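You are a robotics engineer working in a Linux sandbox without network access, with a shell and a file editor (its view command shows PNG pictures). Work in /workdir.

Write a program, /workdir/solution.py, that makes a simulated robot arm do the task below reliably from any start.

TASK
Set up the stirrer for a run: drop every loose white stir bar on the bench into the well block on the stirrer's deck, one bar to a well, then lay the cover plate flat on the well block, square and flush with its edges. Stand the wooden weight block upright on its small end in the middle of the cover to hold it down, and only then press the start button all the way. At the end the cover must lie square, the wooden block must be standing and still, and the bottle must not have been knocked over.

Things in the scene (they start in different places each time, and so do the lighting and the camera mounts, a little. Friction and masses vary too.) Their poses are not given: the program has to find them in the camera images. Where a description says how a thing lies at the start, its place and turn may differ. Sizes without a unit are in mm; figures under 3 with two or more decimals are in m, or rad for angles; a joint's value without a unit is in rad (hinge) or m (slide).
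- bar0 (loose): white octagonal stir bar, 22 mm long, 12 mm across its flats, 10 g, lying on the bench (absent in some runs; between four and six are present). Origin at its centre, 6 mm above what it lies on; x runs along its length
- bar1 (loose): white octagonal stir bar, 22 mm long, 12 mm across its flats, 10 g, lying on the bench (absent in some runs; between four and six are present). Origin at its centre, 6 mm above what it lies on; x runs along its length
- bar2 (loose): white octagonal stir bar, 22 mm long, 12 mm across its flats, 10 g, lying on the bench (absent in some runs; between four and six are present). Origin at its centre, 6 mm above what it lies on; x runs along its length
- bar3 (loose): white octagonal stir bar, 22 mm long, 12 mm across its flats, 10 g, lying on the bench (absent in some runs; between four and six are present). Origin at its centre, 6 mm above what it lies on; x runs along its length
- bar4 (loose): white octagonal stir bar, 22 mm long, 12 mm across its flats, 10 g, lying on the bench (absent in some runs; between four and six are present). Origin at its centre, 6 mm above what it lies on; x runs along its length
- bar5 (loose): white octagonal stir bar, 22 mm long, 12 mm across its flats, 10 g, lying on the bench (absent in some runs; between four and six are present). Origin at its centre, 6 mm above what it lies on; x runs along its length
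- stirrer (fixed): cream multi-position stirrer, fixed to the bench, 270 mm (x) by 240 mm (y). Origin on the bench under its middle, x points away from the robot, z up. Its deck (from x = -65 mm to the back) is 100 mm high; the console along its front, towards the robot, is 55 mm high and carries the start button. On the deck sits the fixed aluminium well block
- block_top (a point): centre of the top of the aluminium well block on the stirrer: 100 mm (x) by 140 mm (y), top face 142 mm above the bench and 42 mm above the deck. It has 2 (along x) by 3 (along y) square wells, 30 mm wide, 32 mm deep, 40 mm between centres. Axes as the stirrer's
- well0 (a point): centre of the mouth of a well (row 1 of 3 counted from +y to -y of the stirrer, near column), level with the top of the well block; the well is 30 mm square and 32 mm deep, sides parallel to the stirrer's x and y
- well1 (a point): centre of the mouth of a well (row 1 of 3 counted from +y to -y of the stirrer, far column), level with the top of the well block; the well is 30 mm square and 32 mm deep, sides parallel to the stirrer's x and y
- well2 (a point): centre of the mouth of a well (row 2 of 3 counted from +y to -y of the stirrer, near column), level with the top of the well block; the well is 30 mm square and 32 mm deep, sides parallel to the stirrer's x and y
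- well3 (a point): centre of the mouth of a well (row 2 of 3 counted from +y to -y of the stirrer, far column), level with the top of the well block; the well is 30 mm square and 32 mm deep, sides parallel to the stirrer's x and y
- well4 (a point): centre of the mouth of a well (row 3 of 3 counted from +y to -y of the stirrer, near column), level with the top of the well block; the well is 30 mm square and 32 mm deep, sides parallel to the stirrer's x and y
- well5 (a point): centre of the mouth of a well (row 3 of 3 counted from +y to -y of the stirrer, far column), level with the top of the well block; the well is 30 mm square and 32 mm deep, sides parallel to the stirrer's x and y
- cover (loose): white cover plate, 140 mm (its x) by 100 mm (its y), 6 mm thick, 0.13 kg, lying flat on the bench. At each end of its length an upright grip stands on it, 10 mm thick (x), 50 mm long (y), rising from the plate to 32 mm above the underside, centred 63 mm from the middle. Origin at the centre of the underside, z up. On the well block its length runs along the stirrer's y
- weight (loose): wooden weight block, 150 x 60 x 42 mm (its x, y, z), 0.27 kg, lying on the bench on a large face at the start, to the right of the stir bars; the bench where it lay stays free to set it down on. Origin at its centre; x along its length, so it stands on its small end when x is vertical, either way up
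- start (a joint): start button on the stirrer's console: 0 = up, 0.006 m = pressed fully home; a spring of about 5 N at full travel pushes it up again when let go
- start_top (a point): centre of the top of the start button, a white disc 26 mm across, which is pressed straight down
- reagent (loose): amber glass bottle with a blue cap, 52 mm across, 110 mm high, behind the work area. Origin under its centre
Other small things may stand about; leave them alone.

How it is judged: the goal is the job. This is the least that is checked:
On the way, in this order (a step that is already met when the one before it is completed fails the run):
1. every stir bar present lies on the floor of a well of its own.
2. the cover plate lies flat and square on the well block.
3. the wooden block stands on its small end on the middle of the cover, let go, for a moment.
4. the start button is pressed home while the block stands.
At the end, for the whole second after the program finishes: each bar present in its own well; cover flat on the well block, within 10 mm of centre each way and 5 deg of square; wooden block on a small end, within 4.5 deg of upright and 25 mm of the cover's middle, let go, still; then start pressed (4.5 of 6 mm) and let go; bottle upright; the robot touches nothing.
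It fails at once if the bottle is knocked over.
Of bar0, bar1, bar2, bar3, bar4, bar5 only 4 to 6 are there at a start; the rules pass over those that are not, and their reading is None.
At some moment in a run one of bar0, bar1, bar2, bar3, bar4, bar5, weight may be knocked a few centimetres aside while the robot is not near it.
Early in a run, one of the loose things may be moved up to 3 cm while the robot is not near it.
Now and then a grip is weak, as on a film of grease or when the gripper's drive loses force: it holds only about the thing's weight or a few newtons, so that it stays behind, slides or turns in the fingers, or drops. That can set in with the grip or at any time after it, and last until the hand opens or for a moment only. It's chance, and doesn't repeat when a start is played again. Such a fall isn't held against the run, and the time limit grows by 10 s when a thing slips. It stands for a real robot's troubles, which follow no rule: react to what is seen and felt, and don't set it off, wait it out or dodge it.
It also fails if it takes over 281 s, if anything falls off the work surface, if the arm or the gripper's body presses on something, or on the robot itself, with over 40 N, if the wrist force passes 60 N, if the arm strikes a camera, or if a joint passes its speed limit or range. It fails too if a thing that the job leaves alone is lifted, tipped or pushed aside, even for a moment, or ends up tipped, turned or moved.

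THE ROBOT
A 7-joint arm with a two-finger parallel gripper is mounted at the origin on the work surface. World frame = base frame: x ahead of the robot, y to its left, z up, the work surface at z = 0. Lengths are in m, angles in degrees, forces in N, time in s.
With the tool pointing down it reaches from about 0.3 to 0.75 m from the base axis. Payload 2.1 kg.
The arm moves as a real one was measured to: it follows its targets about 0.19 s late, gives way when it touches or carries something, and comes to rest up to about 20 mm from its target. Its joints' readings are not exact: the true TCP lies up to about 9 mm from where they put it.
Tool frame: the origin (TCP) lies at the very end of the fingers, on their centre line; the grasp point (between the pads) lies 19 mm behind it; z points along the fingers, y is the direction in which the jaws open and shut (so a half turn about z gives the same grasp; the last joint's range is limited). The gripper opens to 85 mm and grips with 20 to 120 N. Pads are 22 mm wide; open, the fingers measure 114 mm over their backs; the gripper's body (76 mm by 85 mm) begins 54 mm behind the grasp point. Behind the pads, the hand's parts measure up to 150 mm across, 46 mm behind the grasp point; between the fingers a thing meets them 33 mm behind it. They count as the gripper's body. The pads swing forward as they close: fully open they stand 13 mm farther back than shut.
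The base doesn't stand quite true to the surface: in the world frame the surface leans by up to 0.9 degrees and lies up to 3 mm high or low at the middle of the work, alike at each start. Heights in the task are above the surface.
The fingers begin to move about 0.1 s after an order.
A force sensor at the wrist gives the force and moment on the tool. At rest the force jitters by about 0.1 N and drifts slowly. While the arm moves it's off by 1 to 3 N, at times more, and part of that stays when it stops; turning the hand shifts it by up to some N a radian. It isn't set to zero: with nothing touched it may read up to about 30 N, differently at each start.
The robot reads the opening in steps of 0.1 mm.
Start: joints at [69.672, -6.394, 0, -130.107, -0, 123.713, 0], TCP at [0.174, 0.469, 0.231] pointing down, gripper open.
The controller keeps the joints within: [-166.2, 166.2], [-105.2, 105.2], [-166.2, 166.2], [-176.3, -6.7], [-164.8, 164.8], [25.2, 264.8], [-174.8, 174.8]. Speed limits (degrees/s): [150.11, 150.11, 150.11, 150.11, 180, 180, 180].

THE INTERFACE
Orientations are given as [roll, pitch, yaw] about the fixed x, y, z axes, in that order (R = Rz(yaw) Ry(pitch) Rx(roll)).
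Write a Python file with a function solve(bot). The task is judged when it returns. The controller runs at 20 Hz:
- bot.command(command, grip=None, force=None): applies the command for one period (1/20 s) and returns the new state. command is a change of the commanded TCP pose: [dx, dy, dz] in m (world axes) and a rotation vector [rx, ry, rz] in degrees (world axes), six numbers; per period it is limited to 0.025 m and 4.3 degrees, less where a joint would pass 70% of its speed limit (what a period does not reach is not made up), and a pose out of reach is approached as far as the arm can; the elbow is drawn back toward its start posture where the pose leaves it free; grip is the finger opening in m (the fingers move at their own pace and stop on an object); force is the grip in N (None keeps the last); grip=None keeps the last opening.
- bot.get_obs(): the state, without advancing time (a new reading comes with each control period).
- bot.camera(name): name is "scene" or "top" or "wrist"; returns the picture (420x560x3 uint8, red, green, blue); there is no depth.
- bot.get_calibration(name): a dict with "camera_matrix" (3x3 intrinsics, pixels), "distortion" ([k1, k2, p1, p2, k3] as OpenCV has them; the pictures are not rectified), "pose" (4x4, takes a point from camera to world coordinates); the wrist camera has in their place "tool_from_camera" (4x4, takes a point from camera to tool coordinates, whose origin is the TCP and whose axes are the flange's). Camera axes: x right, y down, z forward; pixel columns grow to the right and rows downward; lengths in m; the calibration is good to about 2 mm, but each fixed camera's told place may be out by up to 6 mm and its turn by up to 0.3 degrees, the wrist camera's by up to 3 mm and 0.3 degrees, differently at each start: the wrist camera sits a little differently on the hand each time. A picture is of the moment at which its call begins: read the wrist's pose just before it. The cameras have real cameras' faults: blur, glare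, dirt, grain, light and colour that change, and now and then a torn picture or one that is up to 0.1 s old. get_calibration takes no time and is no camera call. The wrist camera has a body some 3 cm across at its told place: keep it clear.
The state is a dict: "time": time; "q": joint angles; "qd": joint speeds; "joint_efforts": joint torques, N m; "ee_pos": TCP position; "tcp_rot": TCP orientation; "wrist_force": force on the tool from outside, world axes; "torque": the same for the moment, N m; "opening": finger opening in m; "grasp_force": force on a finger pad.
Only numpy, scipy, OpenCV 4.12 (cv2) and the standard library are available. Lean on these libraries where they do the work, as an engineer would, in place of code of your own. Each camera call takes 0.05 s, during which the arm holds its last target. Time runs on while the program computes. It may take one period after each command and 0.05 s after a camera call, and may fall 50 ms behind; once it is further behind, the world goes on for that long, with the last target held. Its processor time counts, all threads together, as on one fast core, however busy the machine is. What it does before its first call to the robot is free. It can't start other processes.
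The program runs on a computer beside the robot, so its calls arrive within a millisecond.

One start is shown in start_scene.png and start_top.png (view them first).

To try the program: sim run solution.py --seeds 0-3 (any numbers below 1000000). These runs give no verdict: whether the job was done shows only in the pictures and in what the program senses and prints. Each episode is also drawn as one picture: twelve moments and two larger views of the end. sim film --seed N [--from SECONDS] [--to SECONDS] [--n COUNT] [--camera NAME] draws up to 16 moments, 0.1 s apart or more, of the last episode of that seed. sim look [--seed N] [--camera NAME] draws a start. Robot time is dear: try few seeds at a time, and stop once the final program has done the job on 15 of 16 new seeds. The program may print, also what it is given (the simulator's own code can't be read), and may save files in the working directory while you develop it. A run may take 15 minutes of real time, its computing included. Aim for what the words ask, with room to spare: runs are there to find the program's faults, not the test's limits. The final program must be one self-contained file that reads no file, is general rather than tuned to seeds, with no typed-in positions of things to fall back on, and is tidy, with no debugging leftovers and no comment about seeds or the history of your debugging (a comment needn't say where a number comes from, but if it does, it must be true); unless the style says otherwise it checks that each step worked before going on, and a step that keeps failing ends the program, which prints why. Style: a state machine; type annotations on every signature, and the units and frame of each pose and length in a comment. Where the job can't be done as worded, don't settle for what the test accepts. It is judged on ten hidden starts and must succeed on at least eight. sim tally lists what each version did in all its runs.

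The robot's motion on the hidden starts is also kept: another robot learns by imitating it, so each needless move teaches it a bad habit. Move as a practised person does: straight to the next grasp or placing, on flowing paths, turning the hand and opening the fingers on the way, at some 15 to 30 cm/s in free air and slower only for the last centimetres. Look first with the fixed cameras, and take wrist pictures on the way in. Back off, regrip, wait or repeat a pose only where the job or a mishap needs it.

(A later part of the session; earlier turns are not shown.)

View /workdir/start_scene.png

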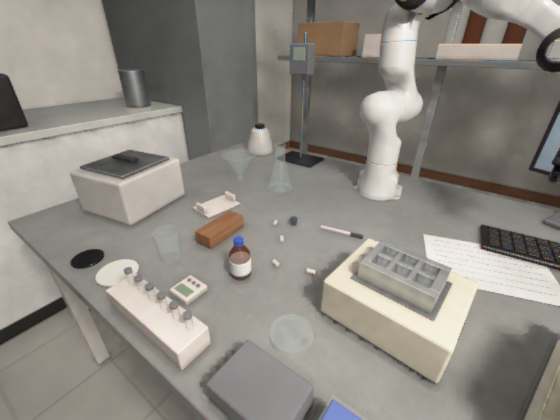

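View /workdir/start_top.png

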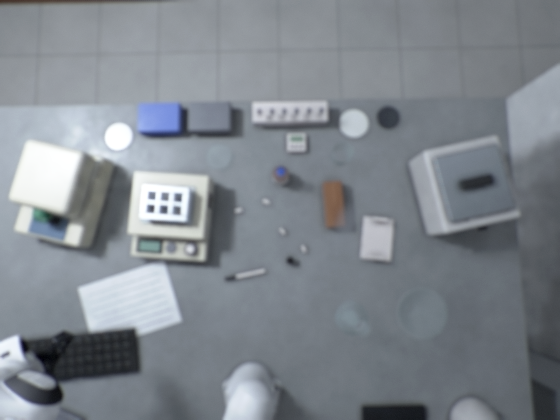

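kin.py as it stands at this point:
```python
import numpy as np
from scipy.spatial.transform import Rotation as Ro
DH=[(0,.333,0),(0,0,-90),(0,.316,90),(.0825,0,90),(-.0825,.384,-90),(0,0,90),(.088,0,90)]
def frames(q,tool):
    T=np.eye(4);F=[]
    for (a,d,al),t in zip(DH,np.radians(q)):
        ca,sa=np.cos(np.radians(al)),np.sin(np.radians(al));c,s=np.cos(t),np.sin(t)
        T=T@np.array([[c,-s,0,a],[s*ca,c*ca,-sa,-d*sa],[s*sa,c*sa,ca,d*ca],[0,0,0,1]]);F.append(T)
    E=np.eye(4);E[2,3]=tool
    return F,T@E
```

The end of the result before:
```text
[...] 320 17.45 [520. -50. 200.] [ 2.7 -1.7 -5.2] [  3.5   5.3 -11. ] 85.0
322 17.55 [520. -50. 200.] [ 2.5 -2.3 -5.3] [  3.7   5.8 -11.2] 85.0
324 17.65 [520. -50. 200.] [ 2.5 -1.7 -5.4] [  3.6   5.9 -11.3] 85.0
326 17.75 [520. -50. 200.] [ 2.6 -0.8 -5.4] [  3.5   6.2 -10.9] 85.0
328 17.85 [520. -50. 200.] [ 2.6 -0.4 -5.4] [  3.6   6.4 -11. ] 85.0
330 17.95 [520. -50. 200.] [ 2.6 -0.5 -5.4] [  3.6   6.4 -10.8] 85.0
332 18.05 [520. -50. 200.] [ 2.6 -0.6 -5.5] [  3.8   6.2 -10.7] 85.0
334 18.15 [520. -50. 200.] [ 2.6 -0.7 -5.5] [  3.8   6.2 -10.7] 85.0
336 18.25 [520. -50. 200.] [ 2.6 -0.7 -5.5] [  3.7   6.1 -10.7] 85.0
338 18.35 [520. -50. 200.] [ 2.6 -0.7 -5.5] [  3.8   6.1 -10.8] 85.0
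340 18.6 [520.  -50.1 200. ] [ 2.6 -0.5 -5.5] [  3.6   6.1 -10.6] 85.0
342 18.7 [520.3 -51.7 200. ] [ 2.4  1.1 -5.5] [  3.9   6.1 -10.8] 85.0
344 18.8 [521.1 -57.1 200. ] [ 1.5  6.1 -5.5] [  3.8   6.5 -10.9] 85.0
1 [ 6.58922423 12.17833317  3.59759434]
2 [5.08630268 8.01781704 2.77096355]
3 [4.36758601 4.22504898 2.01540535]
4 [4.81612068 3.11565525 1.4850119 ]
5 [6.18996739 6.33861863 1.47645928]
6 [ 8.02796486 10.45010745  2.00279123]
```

```bash
cd /workdir; cat >> kin.py <<'E'
Q0=np.array([69.672,-6.394,0,-130.107,0,123.713,0])
LO=np.array([-166.2,-105.2,-166.2,-176.3,-164.8,25.2,-174.8]);HI=np.array([166.2,105.2,166.2,-6.7,164.8,264.8,174.8])
def jac(q):
    F,T=frames(q,.2804)
    return T,np.array([np.r_[np.cross(f[:3,2],T[:3,3]-f[:3,3]),f[:3,2]] for f in F]).T
def rot(p): return Ro.from_euler('ZYX',[p[3],p[4],180],degrees=True)
def follow(q,a,b,n=40):
    mx=0
    for s in np.linspace(0,1,n+1)[1:]:
        p=np.array(a)*(1-s)+np.array(b)*s;q1=q.copy()
        for it in range(3):
            T,J=jac(q);e=np.r_[p[:3]-T[:3,3],(rot(p)*Ro.from_matrix(T[:3,:3]).inv()).as_rotvec()]
            Jp=J.T@np.linalg.inv(J@J.T+1e-4*np.eye(6))
            n_=np.zeros(7);n_[2]=-q[2]*.02
            q=np.clip(q+np.degrees(Jp@e)+(np.eye(7)-np.linalg.pinv(J)@J)@n_,LO,HI)
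        mx=max(mx,abs(q-q1).max())
    return q,np.linalg.norm(e[:3])*1000,mx*n
E
cat > an2.py <<'E'
from kin import *
np.set_printoptions(suppress=True,linewidth=200,precision=2)
s=[.174,.469,.231,69.67,0];m=[.55,.15,.2,0,0]
q0,_,_=follow(Q0,s,m)
print('pick (pitch>0 = tool points back to robot)')
for xy in((.5,-.2),(.6,-.27),(.66,-.32)):
  for yaw in(-40,0,25):
    for a in (0,15,25):
        q,e,mx=follow(q0,m,[*xy,.005,yaw,a]);print(xy,yaw,a,q.round(),round(e,1))
print('place')
for a in (0,20):
 for xy in((.54,.14),(.62,.2)):
  for yaw in(0,20,45,70,90):
    pk=[.56,-.22,.05,0,a];q1,_,_=follow(q0,m,pk)
    q,e,mx=follow(q1,pk,[*xy,.225,yaw,a-90]);F,T=frames(q,.28);print(a,xy,yaw,q.round(),round(e,1),round(mx),'wrist',F[5][:3,3],'elbow',F[3][:3,3], round(np.linalg.svd(jac(q)[1])[1][-1],3))
E
python3 an2.py
```

```text
pick (pitch>0 = tool points back to robot)
(0.5, -0.2) -40 0 [  -8.   24.  -13. -129.   11.  152.   10.] 0.0
(0.5, -0.2) -40 15 [ -11.   31.  -13. -113.   14.  129.    7.] 0.0
(0.5, -0.2) -40 25 [ -14.   39.  -12. -101.   15.  114.    6.] 0.0
(0.5, -0.2) 0 0 [ -11.   24.  -10. -129.    9.  153.  -28.] 0.0
(0.5, -0.2) 0 15 [  -8.   31.  -12. -114.    2.  131.  -20.] 0.0
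(0.5, -0.2) 0 25 [  -8.   38.  -12. -102.   -1.  116.  -18.] 0.0
(0.5, -0.2) 25 0 [ -13.   24.   -9. -129.    8.  153.  -52.] 0.0
(0.5, -0.2) 25 15 [  -7.   29.  -11. -118.   -6.  135.  -37.] 0.0
(0.5, -0.2) 25 25 [  -4.   35.  -12. -109.  -11.  123.  -32.] 0.0
(0.6, -0.27) -40 0 [ -13.   39.  -12. -102.   12.  140.    8.] 0.0
(0.6, -0.27) -40 15 [-17.  50. -11. -80.  14. 114.   7.] 0.0
(0.6, -0.27) -40 25 [-21.  62. -10. -57.  14.  94.   8.] 0.0
(0.6, -0.27) 0 0 [ -16.   39.   -9. -102.    9.  140.  -30.] 0.0
(0.6, -0.27) 0 15 [-14.  49. -11. -81.   3. 116. -24.] 0.0
(0.6, -0.27) 0 25 [-15.  60. -10. -61.   0.  97. -22.] 0.0
(0.6, -0.27) 25 0 [ -18.   39.   -7. -102.    7.  140.  -54.] 0.0
(0.6, -0.27) 25 15 [-13.  46. -10. -87.  -4. 122. -43.] 0.0
(0.6, -0.27) 25 25 [-10.  54. -11. -74.  -9. 109. -39.] 0.0
(0.66, -0.32) -40 0 [-17.  52. -12. -79.  12. 129.   8.] 0.0
(0.66, -0.32) -40 15 [-24.  77.  -9. -29.  12.  91.  11.] 1.0
(0.66, -0.32) -40 25 [-27.  56.  -2. -67.   6.  98.  10.] 59.0
(0.66, -0.32) 0 0 [-19.  51.  -9. -79.   9. 129. -30.] 0.0
(0.66, -0.32) 0 15 [-20.  72.  -9. -40.   3.  97. -25.] 0.2
(0.66, -0.32) 0 25 [-18.  65.  -9. -50.  -0.  92. -24.] 133.1
(0.66, -0.32) 25 0 [-21.  51.  -7. -79.   7. 130. -54.] 0.0
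(0.66, -0.32) 25 15 [-17.  63.  -9. -56.  -3. 109. -46.] 0.0
(0.66, -0.32) 25 25 [-16.  80. -12. -26.  -5.  88. -45.] 11.9
place
0 (0.54, 0.14) 0 [  -5.   -7.   32. -170.  165.  110. -175.] 176.1 1325 wrist [0.21 0.1  0.31] elbow [0.03 0.04 0.66] 0.121
0 (0.54, 0.14) 20 [  -7.   -1.   17. -162.  165.  108. -175.] 20.0 558 wrist [0.27 0.05 0.31] elbow [0.08 0.02 0.65] 0.165
0 (0.54, 0.14) 45 [ -19.    6.   11. -153.  126.  103. -164.] 0.0 378 wrist [ 0.32 -0.04  0.31] elbow [ 0.11 -0.02  0.64] 0.195
0 (0.54, 0.14) 70 [ -26.   18.   11. -135.   93.   95. -153.] 0.0 317 wrist [ 0.41 -0.11  0.3 ] elbow [ 0.16 -0.06  0.61] 0.219
0 (0.54, 0.14) 90 [ -28.   30.   13. -117.   73.   86. -146.] 0.0 302 wrist [ 0.49 -0.14  0.3 ] elbow [ 0.21 -0.09  0.57] 0.205
0 (0.62, 0.2) 0 [   3.   49.   30. -130.   22.  265.  -23.] 44.6 545 wrist [0.34 0.23 0.14] elbow [0.28 0.06 0.49] 0.205
0 (0.62, 0.2) 20 [   6.   10.   11. -146.  165.  115. -175.] 41.3 1100 wrist [0.35 0.1  0.31] elbow [0.13 0.03 0.63] 0.219
0 (0.62, 0.2) 45 [ -15.   16.   18. -139.  133.  112. -165.] 0.0 390 wrist [0.41 0.02 0.31] elbow [ 0.16 -0.02  0.62] 0.214
0 (0.62, 0.2) 70 [ -22.   27.   17. -122.   98.  104. -150.] 0.0 307 wrist [ 0.48 -0.05  0.3 ] elbow [ 0.21 -0.06  0.58] 0.21
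0 (0.62, 0.2) 90 [ -23.   39.   18. -102.   76.   93. -139.] 0.0 286 wrist [ 0.56 -0.08  0.29] elbow [ 0.25 -0.08  0.53] 0.182
20 (0.54, 0.14) 0 [ 122.   64.  -88. -147.  165.  159. -101.] 1.7 1946 wrist [0.28 0.23 0.34] elbow [-0.08  0.29  0.47] 0.181
20 (0.54, 0.14) 20 [   1.  -10.   13. -153.  165.  146. -169.] 2.7 523 wrist [0.31 0.08 0.4 ] elbow [0.02 0.02 0.66] 0.162
20 (0.54, 0.14) 45 [  -4.   -6.    5. -151.  118.  132. -147.] 0.0 297 wrist [0.34 0.01 0.39] elbow [0.05 0.   0.66] 0.186
20 (0.54, 0.14) 70 [ -13.    5.    4. -137.   86.  113. -140.] 0.0 241 wrist [ 0.4  -0.07  0.38] elbow [ 0.11 -0.02  0.64] 0.223
20 (0.54, 0.14) 90 [ -19.   17.    7. -121.   67.   99. -138.] 0.0 235 wrist [ 0.48 -0.1   0.38] elbow [ 0.17 -0.04  0.61] 0.209
20 (0.62, 0.2) 0 [  76.   33.  -47. -143.   29.  227.   15.] 0.0 659 wrist [0.33 0.18 0.24] elbow [0.11 0.2  0.57] 0.147
20 (0.62, 0.2) 20 [  16.    4.    1. -135.  165.  150. -175.] 10.9 977 wrist [0.4  0.12 0.4 ] elbow [0.1  0.03 0.64] 0.175
20 (0.62, 0.2) 45 [  -6.    7.   15. -135.  124.  139. -148.] 0.0 313 wrist [0.42 0.06 0.39] elbow [0.12 0.01 0.64] 0.197
20 (0.62, 0.2) 70 [ -14.   16.   14. -123.   88.  121. -136.] 0.0 232 wrist [ 0.48 -0.01  0.38] elbow [ 0.16 -0.02  0.61] 0.211
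20 (0.62, 0.2) 90 [ -17.   28.   15. -106.   67.  105. -130.] 0.0 220 wrist [ 0.55 -0.04  0.37] elbow [ 0.22 -0.04  0.57] 0.185
```

```bash
cd /workdir; cat > an2.py <<'E'
from kin import *
np.set_printoptions(suppress=True,linewidth=200,precision=2)
s=[.174,.469,.231,69.67,0];m=[.55,.15,.2,0,0]
q0,_,_=follow(Q0,s,m)
for xy in((.42,-.1),(.5,-.2),(.6,-.27),(.7,-.32)):
  for yaw in(-80,-40,0,30,80):
    for a in (-22,):
        q,e,mx=follow(q0,m,[*xy,.005,yaw,a]);print(xy,yaw,a,q.round(),round(e,1),round(mx), round(np.linalg.svd(jac(q)[1])[1][-1],3))
print('place')
for a in (-22,):
 for xy in((.54,.14),(.62,.2)):
  for yaw in(-45,-60,-75,-90,-105,-120):
    pk=[.56,-.22,.05,0,a];q1,_,_=follow(q0,m,pk)
    q,e,mx=follow(q1,pk,[*xy,.225,yaw,a+90]);F,T=frames(q,.28);print(a,xy,yaw,q.round(),round(e,1),round(mx),'wrist',F[5][:3,3],'elbow',F[3][:3,3], round(np.linalg.svd(jac(q)[1])[1][-1],3))
E
python3 an2.py
cat > core.py <<'E'
import numpy as np, cv2, pickle
from scipy.spatial.transform import Rotation as Ro
def rot(p): return Ro.from_euler('ZYX',[p[3],p[4],180+p[5]],degrees=True)
def mj(s):
    s=np.clip(s,0,1);return s**3*(10-15*s+6*s*s)
class Arm:
    def __init__(s,bot,kp=.6,ki=3.):
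        s.bot=bot;s.o=o=bot.get_obs();s.kp=kp;s.ki=ki
        s.base=np.r_[o['ee_pos'],o['tcp_rot'][2],0,0];s.moves=[];s.t=0
        s.cp=s.base[:3].copy();s.cR=rot(s.base);s.I=np.zeros(6);s.hist=[s.base.copy()]*8;s.log=[];s.grip=None;s.force=None
    def ref(s,t): return s.base+sum(d*mj((t-t0)/T) for t0,T,d in s.moves)
    def goal(s): return s.ref(1e9)
    def end(s): return max([s.t]+[a+b for a,b,_ in s.moves])
    def add(s,goal,T,t0=None): s.moves.append((s.t if t0 is None else t0,T,np.array(goal,float)-s.goal()))
    def step(s):
        s.t+=.05;r=s.ref(s.t);s.hist.append(r);w=s.hist[-5]*.8+s.hist[-4]*.2
        e=np.r_[w[:3]-s.o['ee_pos'],(rot(w)*Ro.from_euler('xyz',s.o['tcp_rot'],degrees=True).inv()).as_rotvec()]
        s.I+=s.ki*.05*e;b=s.I+s.kp*e
        p=r[:3]+b[:3];R=Ro.from_rotvec(b[3:])*rot(r)
        s.o=s.bot.command(np.r_[p-s.cp,(R*s.cR.inv()).as_rotvec(degrees=True)],s.grip,s.force);s.cp=p;s.cR=R
        s.log.append((r,e,b,s.o))
    def pic(s,n):
        o=s.bot.get_obs();im=s.bot.camera(n);s.o=s.bot.get_obs();s.hist.append(s.hist[-1]);return o,im
    def run(s,extra=0):
        T=s.end()+extra
        while s.t<T-1e-6:s.step()
E
cat > body2.py <<'E'
def solve(bot):
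    d={n+'_cal':bot.get_calibration(n) for n in ('scene','top','wrist')}
    d['top']=[bot.camera('top') for _ in range(3)];d['scene']=[bot.camera('scene') for _ in range(3)]
    key=int(d['top_cal']['pose'][0,3]*1e5)
    kp,ki=[(.0,3.),(.6,3.),(1.2,4.),(.6,5.)][key%4];print(key,kp,ki)
    a=Arm(bot,kp,ki);pics=[];mv=[]
    def go(p,T,hold=.6,every=8):
        a.add(p,T);i=0
        while a.t<a.end()-1e-6:
            a.step();i+=1
            if i%every==0:mv.append(a.pic('wrist'))
        a.run(hold);pics.append(a.pic('wrist'))
    go([.60,.17,.27,0,0,0],2.6)
    a.grip=.028
    go([.64,-.06,.22,0,0,0],1.5)
    go([.50,-.38,.17,-90,0,0],2.2)
    go([.56,-.22,.15,0,-22,0],2.)
    a.grip=.012
    go([.57,.17,.165,0,0,0],2.4)
    d['top2']=bot.camera('top');d['scene2']=bot.camera('scene')
    d['log']=a.log;d['pics']=pics;d['mv']=mv;d['g']=(kp,ki)
    pickle.dump(d,open('data/p2_%d.pkl'%key,'wb'))
E
cat core.py body2.py > probe2.py; sim run probe2.py --seeds 0-15 | grep -A3 -E "^seed.*ran" | grep -v printed
```

```text
(0.42, -0.1) -80 -22 [   9.   13.  -18. -150.  -58.  160.  127.] 0.0 147 0.126
(0.42, -0.1) -40 -22 [   5.   15.  -24. -147. -110.  177.  132.] 0.0 315 0.048
(0.42, -0.1) 0 -22 [  -9.   15.    3. -144.  129.  178. -134.] 0.0 916 0.057
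(0.42, -0.1) 30 -22 [  -6.   12.   -5. -150.   87.  165. -126.] 0.0 281 0.089
(0.42, -0.1) 80 -22 [ -10.   15.  -10. -143.   46.  145. -141.] 0.0 218 0.177
(0.5, -0.2) -80 -22 [  10.   25.  -28. -136.  -34.  165.   98.] 0.0 108 0.151
(0.5, -0.2) -40 -22 [   5.   24.  -26. -145.  -12.  188.   36.] 0.0 67 0.128
(0.5, -0.2) 0 -22 [ -45.   25.   28. -140.   55.  185.  -77.] 0.0 174 0.067
(0.5, -0.2) 30 -22 [ -26.   22.    3. -134.   59.  161. -109.] 0.0 187 0.135
(0.5, -0.2) 80 -22 [ -23.   28.   -6. -121.   35.  136. -136.] 0.0 202 0.2
(0.6, -0.27) -80 -22 [   5.   39.  -26. -113.  -10.  158.   75.] 0.0 72 0.174
(0.6, -0.27) -40 -22 [  -7.   35.  -15. -122.    5.  177.   17.] 0.0 61 0.184
(0.6, -0.27) 0 -22 [ -31.   34.    8. -119.   33.  172.  -57.] 0.0 95 0.146
(0.6, -0.27) 30 -22 [ -31.   35.    4. -112.   39.  154.  -92.] 0.0 137 0.174
(0.6, -0.27) 80 -22 [ -30.   44.   -1.  -91.   26.  124. -128.] 0.0 184 0.148
(0.7, -0.32) -80 -22 [ -1.  54. -24. -83.  -1. 145.  67.] 0.0 127 0.13
(0.7, -0.32) -40 -22 [-10.  48. -14. -95.   9. 163.  14.] 0.0 82 0.158
(0.7, -0.32) 0 -22 [-26.  47.   1. -93.  24. 159. -47.] 0.0 89 0.15
(0.7, -0.32) 30 -22 [-31.  51.   3. -83.  28. 142. -80.] 0.0 128 0.132
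(0.7, -0.32) 80 -22 [ -32.   75.    2.  -34.   19.  101. -117.] 0.8 639 0.02
place
-22 (0.54, 0.14) -45 [ -7.  47.   1. -69.  41.  62.  41.] 0.0 338 wrist [ 0.67 -0.07  0.39] elbow [ 0.29 -0.03  0.49] 0.107
-22 (0.54, 0.14) -60 [ -9.  36.  -0. -89.  49.  75.  42.] 0.0 357 wrist [ 0.61 -0.09  0.39] elbow [ 0.25 -0.04  0.54] 0.152
-22 (0.54, 0.14) -75 [  -9.   26.   -1. -106.   57.   87.   42.] 0.0 377 wrist [ 0.54 -0.1   0.39] elbow [ 0.21 -0.04  0.58] 0.185
-22 (0.54, 0.14) -90 [  -9.   16.   -2. -121.   67.   98.   43.] 0.0 397 wrist [ 0.48 -0.1   0.39] elbow [ 0.16 -0.03  0.61] 0.209
-22 (0.54, 0.14) -105 [  -7.    7.   -3. -134.   80.  110.   42.] 0.0 417 wrist [ 0.42 -0.07  0.39] elbow [ 0.12 -0.02  0.64] 0.222
-22 (0.54, 0.14) -120 [  -3.   -1.   -2. -144.   96.  122.   40.] 0.0 437 wrist [ 0.37 -0.03  0.39] elbow [ 0.08 -0.01  0.65] 0.216
-22 (0.62, 0.2) -45 [ 0. 92. 48. -7. 11. 42. 71.] 22.9 906 wrist [0.71 0.03 0.28] elbow [0.31 0.06 0.27] 0.049
-22 (0.62, 0.2) -60 [ -6.  51.   4. -64.  51.  73.  53.] 0.0 374 wrist [ 0.68 -0.04  0.38] elbow [ 0.3  -0.03  0.47] 0.097
-22 (0.62, 0.2) -75 [ -6.  37.   3. -88.  60.  89.  51.] 0.0 394 wrist [ 0.62 -0.05  0.38] elbow [ 0.26 -0.03  0.54] 0.152
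-22 (0.62, 0.2) -90 [  -6.   26.    2. -106.   70.  102.   49.] 0.0 414 wrist [ 0.55 -0.04  0.38] elbow [ 0.21 -0.02  0.58] 0.188
-22 (0.62, 0.2) -105 [  -3.   18.    2. -119.   83.  115.   47.] 0.0 434 wrist [ 0.5  -0.01  0.39] elbow [ 0.17 -0.01  0.61] 0.21
-22 (0.62, 0.2) -120 [   1.   11.    3. -129.  100.  128.   43.] 0.0 454 wrist [0.45 0.03 0.39] elbow [0.14 0.01 0.63] 0.221
seed 0: ran (16.9 s)
  peaks (forces smoothed over 0.04 s; joint_speed as a share of its limit): {'wrist_N': 7.26, 'joint_speed': 0.74}
    41726 1.2 4.0
seed 1: ran (16.9 s)
  peaks (forces smoothed over 0.04 s; joint_speed as a share of its limit): {'wrist_N': 1.43, 'joint_speed': 0.61}
    39959 0.6 5.0
seed 2: ran (16.9 s)
  peaks (forces smoothed over 0.04 s; joint_speed as a share of its limit): {'wrist_N': 7.26, 'joint_speed': 0.74}
    41098 1.2 4.0
seed 3: ran (16.9 s)
  peaks (forces smoothed over 0.04 s; joint_speed as a share of its limit): {'wrist_N': 1.29, 'joint_speed': 0.6}
    42401 0.6 3.0
seed 4: ran (16.9 s)
  peaks (forces smoothed over 0.04 s; joint_speed as a share of its limit): {'wrist_N': 7.26, 'joint_speed': 0.74}
    40062 1.2 4.0
seed 5: ran (16.9 s)
  peaks (forces smoothed over 0.04 s; joint_speed as a share of its limit): {'wrist_N': 1.29, 'joint_speed': 0.6}
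    40961 0.6 3.0
seed 6: ran (16.9 s)
  peaks (forces smoothed over 0.04 s; joint_speed as a share of its limit): {'wrist_N': 1.53, 'joint_speed': 0.6}
    43676 0.0 3.0
seed 7: ran (16.9 s)
  peaks (forces smoothed over 0.04 s; joint_speed as a share of its limit): {'wrist_N': 1.43, 'joint_speed': 0.61}
    39651 0.6 5.0
seed 8: ran (16.9 s)
  peaks (forces smoothed over 0.04 s; joint_speed as a share of its limit): {'wrist_N': 7.27, 'joint_speed': 0.74}
    43158 1.2 4.0
seed 9: ran (16.9 s)
  peaks (forces smoothed over 0.04 s; joint_speed as a share of its limit): {'wrist_N': 1.52, 'joint_speed': 0.6}
    40992 0.0 3.0
seed 10: ran (16.9 s)
  peaks (forces smoothed over 0.04 s; joint_speed as a share of its limit): {'wrist_N': 1.52, 'joint_speed': 0.6}
    43632 0.0 3.0
seed 11: ran (16.9 s)
  peaks (forces smoothed over 0.04 s; joint_speed as a share of its limit): {'wrist_N': 1.53, 'joint_speed': 0.6}
    40648 0.0 3.0
seed 12: ran (16.9 s)
  peaks (forces smoothed over 0.04 s; joint_speed as a share of its limit): {'wrist_N': 1.43, 'joint_speed': 0.61}
    41923 0.6 5.0
seed 13: ran (16.9 s)
  peaks (forces smoothed over 0.04 s; joint_speed as a share of its limit): {'wrist_N': 1.43, 'joint_speed': 0.61}
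    43383 0.6 5.0
seed 14: ran (16.9 s)
  peaks (forces smoothed over 0.04 s; joint_speed as a share of its limit): {'wrist_N': 1.29, 'joint_speed': 0.6}
    43077 0.6 3.0
seed 15: ran (16.9 s)
  peaks (forces smoothed over 0.04 s; joint_speed as a share of its limit): {'wrist_N': 1.3, 'joint_speed': 0.6}
    40697 0.6 3.0
```

```bash
cd /workdir; cat > plot.py <<'E'
import cv2,numpy as np
def plot(Y,lim,w=1600,h=220,title=''):
    im=np.full((h,w,3),255,np.uint8);Y=np.array(Y)
    for v in np.linspace(-lim,lim,9): cv2.line(im,(0,int(h/2-v/lim*h/2)),(w,int(h/2-v/lim*h/2)),(220,220,220) if v else (120,120,120))
    for k,c in zip(range(Y.shape[1]),[(0,0,220),(0,160,0),(220,0,0),(0,0,0)]):
        p=np.c_[np.linspace(0,w,len(Y)),h/2-Y[:,k]/lim*h/2];cv2.polylines(im,[np.int32(p)],0,c,1,cv2.LINE_AA)
    cv2.putText(im,f'{title} +-{lim}',(5,15),0,.5,(0,0,0));return im
E
cat > an3.py <<'E'
import pickle,numpy as np,cv2,glob
from plot import *
ims=[]
for k in (43676,42401,39959):
    d=pickle.load(open(f'data/p2_{k}.pkl','rb'));L=d['log']
    r=np.array([l[0] for l in L]);e=np.array([l[1] for l in L]);v=np.r_[0,np.linalg.norm(np.diff(r[:,:3],axis=0),axis=1)]*20
    ims+=[plot(np.c_[e[:,:3]*1000,v*20],8,title=str(d['g'])),plot(np.degrees(e[:,3:]),2,h=120)]
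cv2.imwrite('pics/a.png',np.vstack(ims))
D=[pickle.load(open(f,'rb')) for f in sorted(glob.glob('data/p2_*'))]
for j in range(5):
    ims=[cv2.resize(d['pics'][j][1][:,:,::-1],None,fx=.8,fy=.8,interpolation=cv2.INTER_AREA) for d in D]
    cv2.imwrite(f'pics/s{j}.png',np.vstack([np.hstack(ims[i:i+4]) for i in range(0,16,4)]))
E
python3 an3.py
```

View /workdir/pics/a.png

View /workdir/pics/s0.png

View /workdir/pics/s1.png

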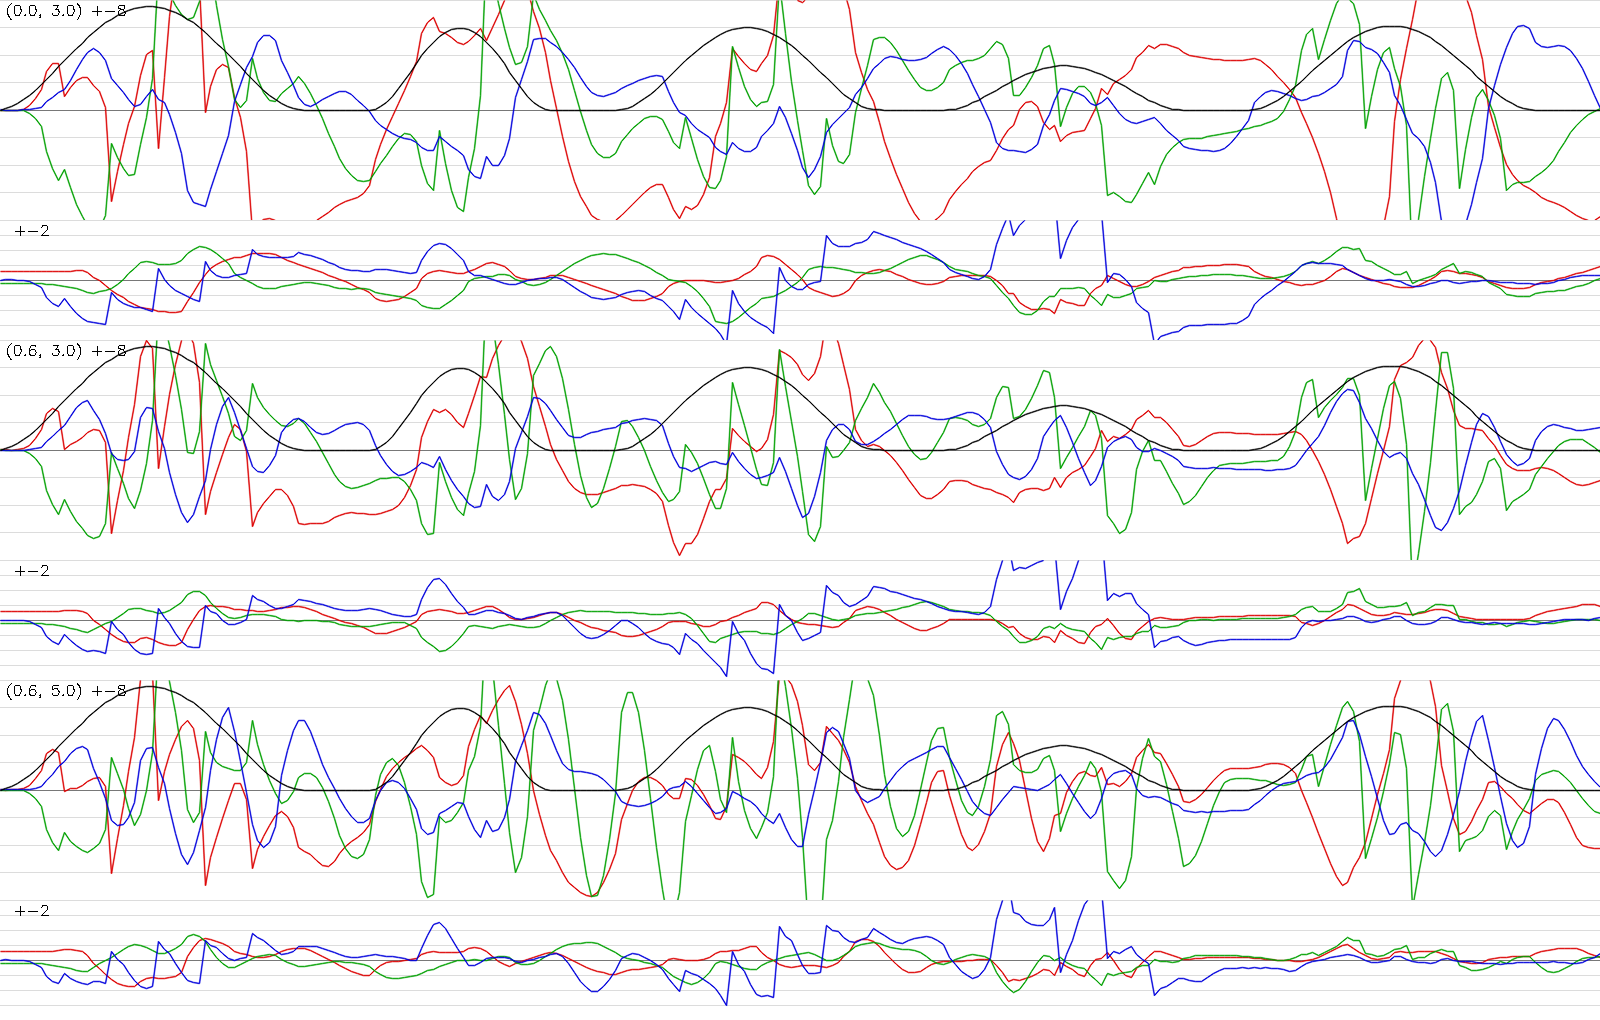

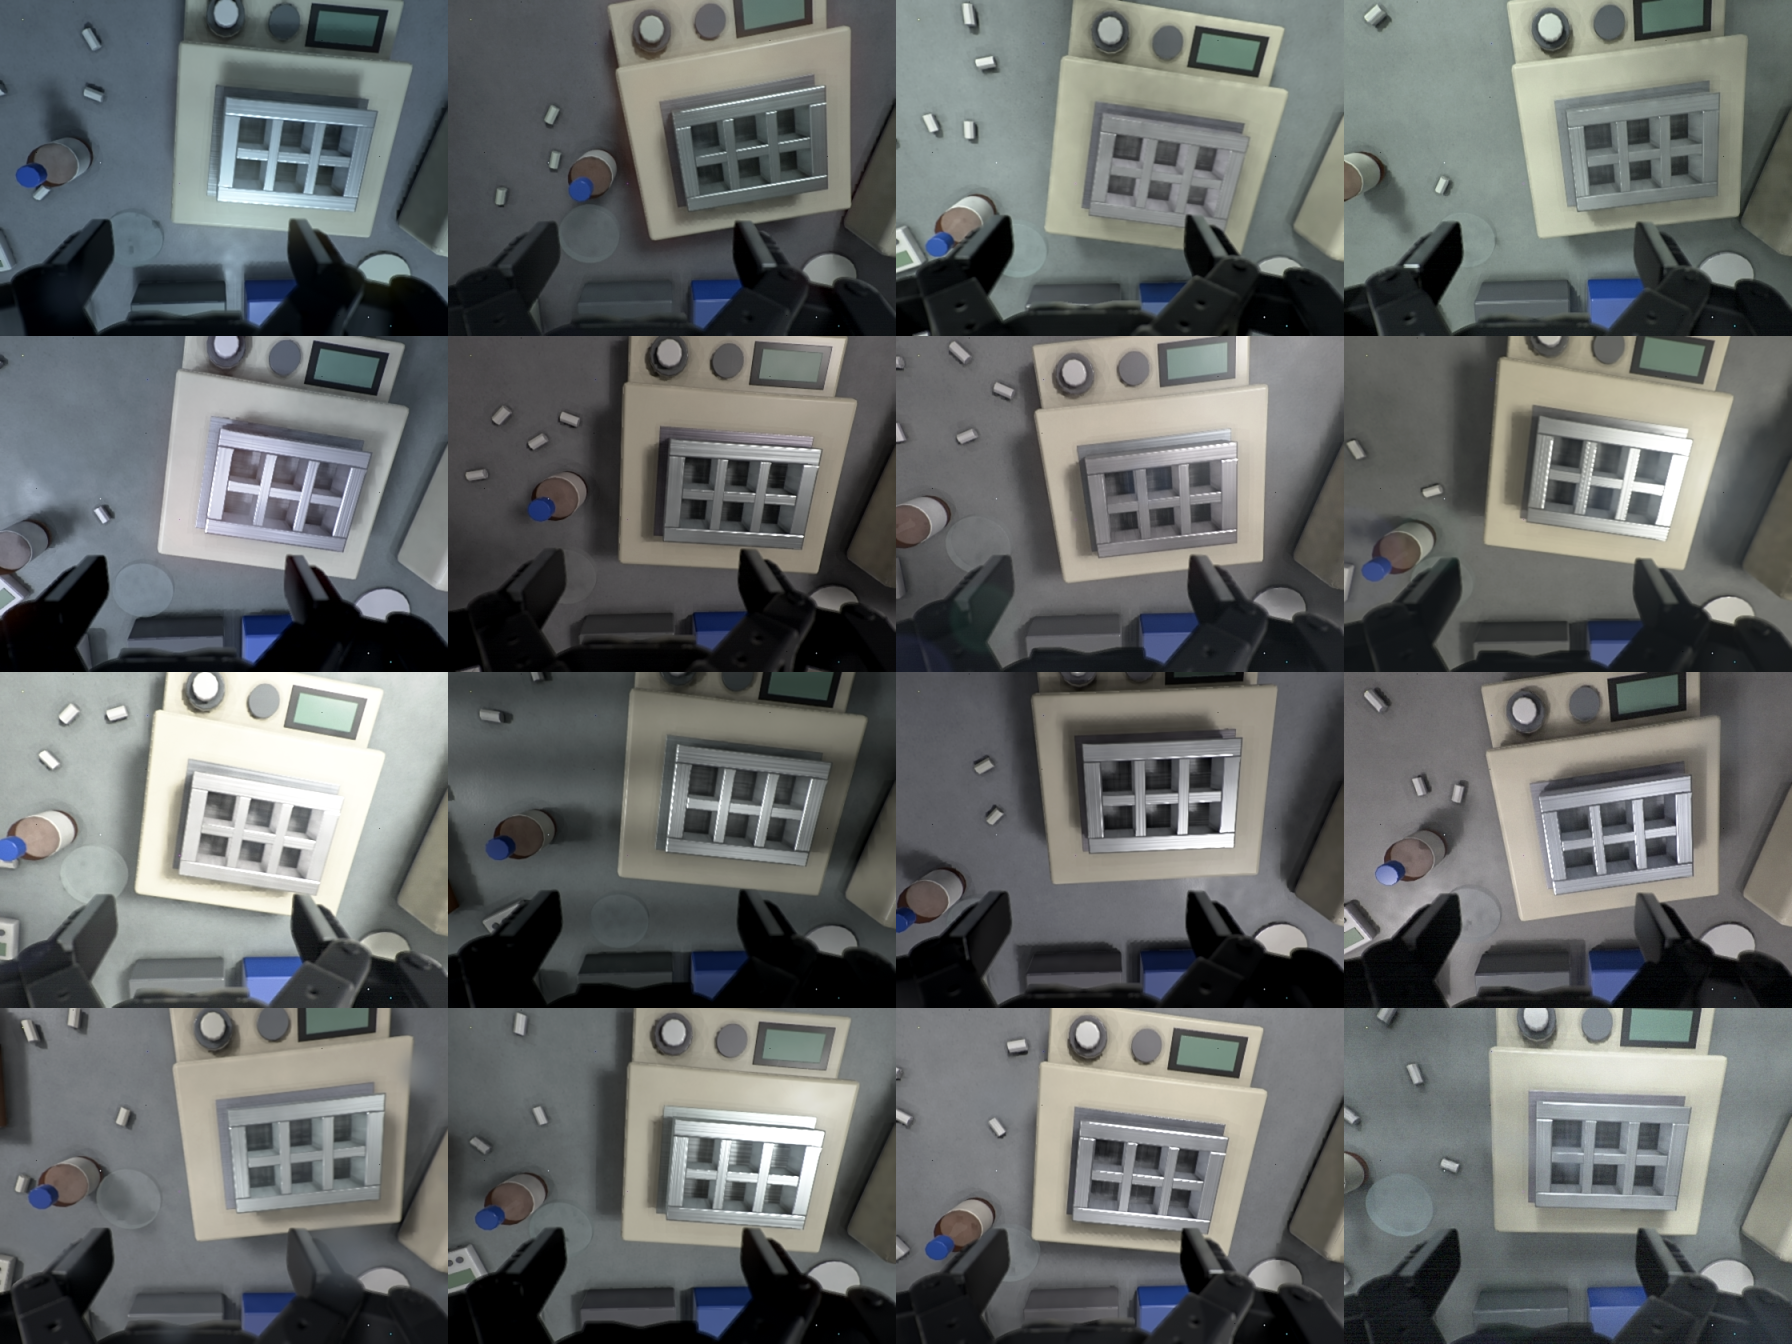

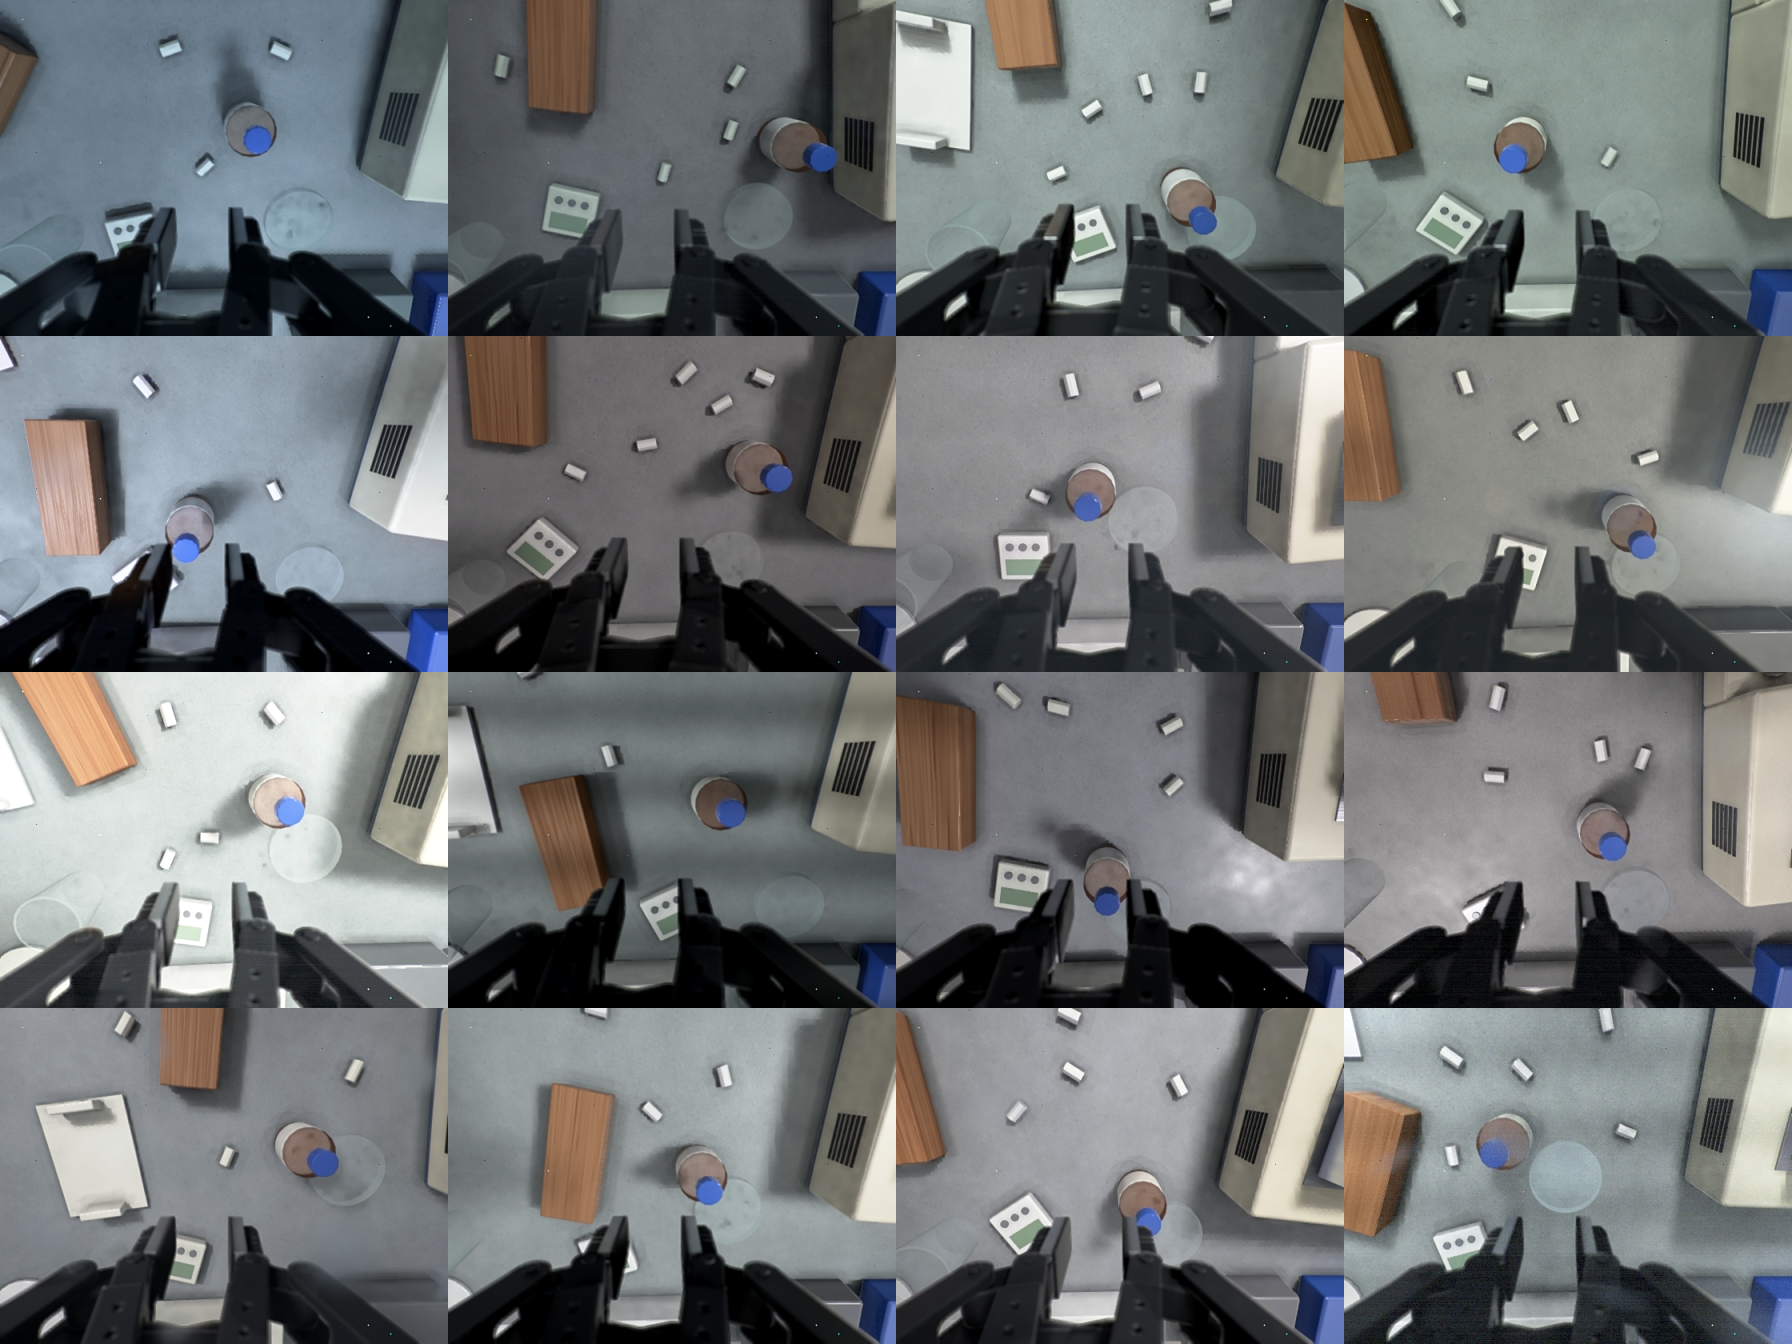

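```bash
cd /workdir; cat > an4.py <<'E'
import pickle,numpy as np,cv2
from plot import *
from kin import *
from core import rot
def load(k):
    d=pickle.load(open(f'data/{k}.pkl','rb'));L=d['log']
    if k[:2]=='p1': C=[(l[0],l[1]) for l in L]
    else: C=[(l[0][:3]+l[2][:3],(Ro.from_rotvec(l[2][3:])*rot(l[0])).as_matrix()) for l in L]
    O=[l[-1] for l in L]
    return C,O
if __name__=='__main__':
  C,O=load('p1_41726')
  q=np.array([o['q'] for o in O]);qd=np.array([o['qd'] for o in O]);tau=np.array([o['joint_efforts'] for o in O])
  dq=[]
  for (p,R),o in zip(C,O):
    T,J=jac(o['q']);e=np.r_[p-T[:3,3],Ro.from_matrix(R@T[:3,:3].T).as_rotvec()];dq.append(np.degrees(np.linalg.pinv(J)@e))
  dq=np.array(dq)
  cv2.imwrite('pics/a.png',np.vstack([plot(np.c_[dq[:,i],qd[:,i]*.17,dq[:,i]-qd[:,i]*.17,np.r_[tau[:,i]-np.median(tau[:,i])]*(1 if i in(0,2,4,6) else .3)],3,h=180,title=f'j{i+1}') for i in range(7)]))
E
python3 an4.py
```

View /workdir/pics/a.png

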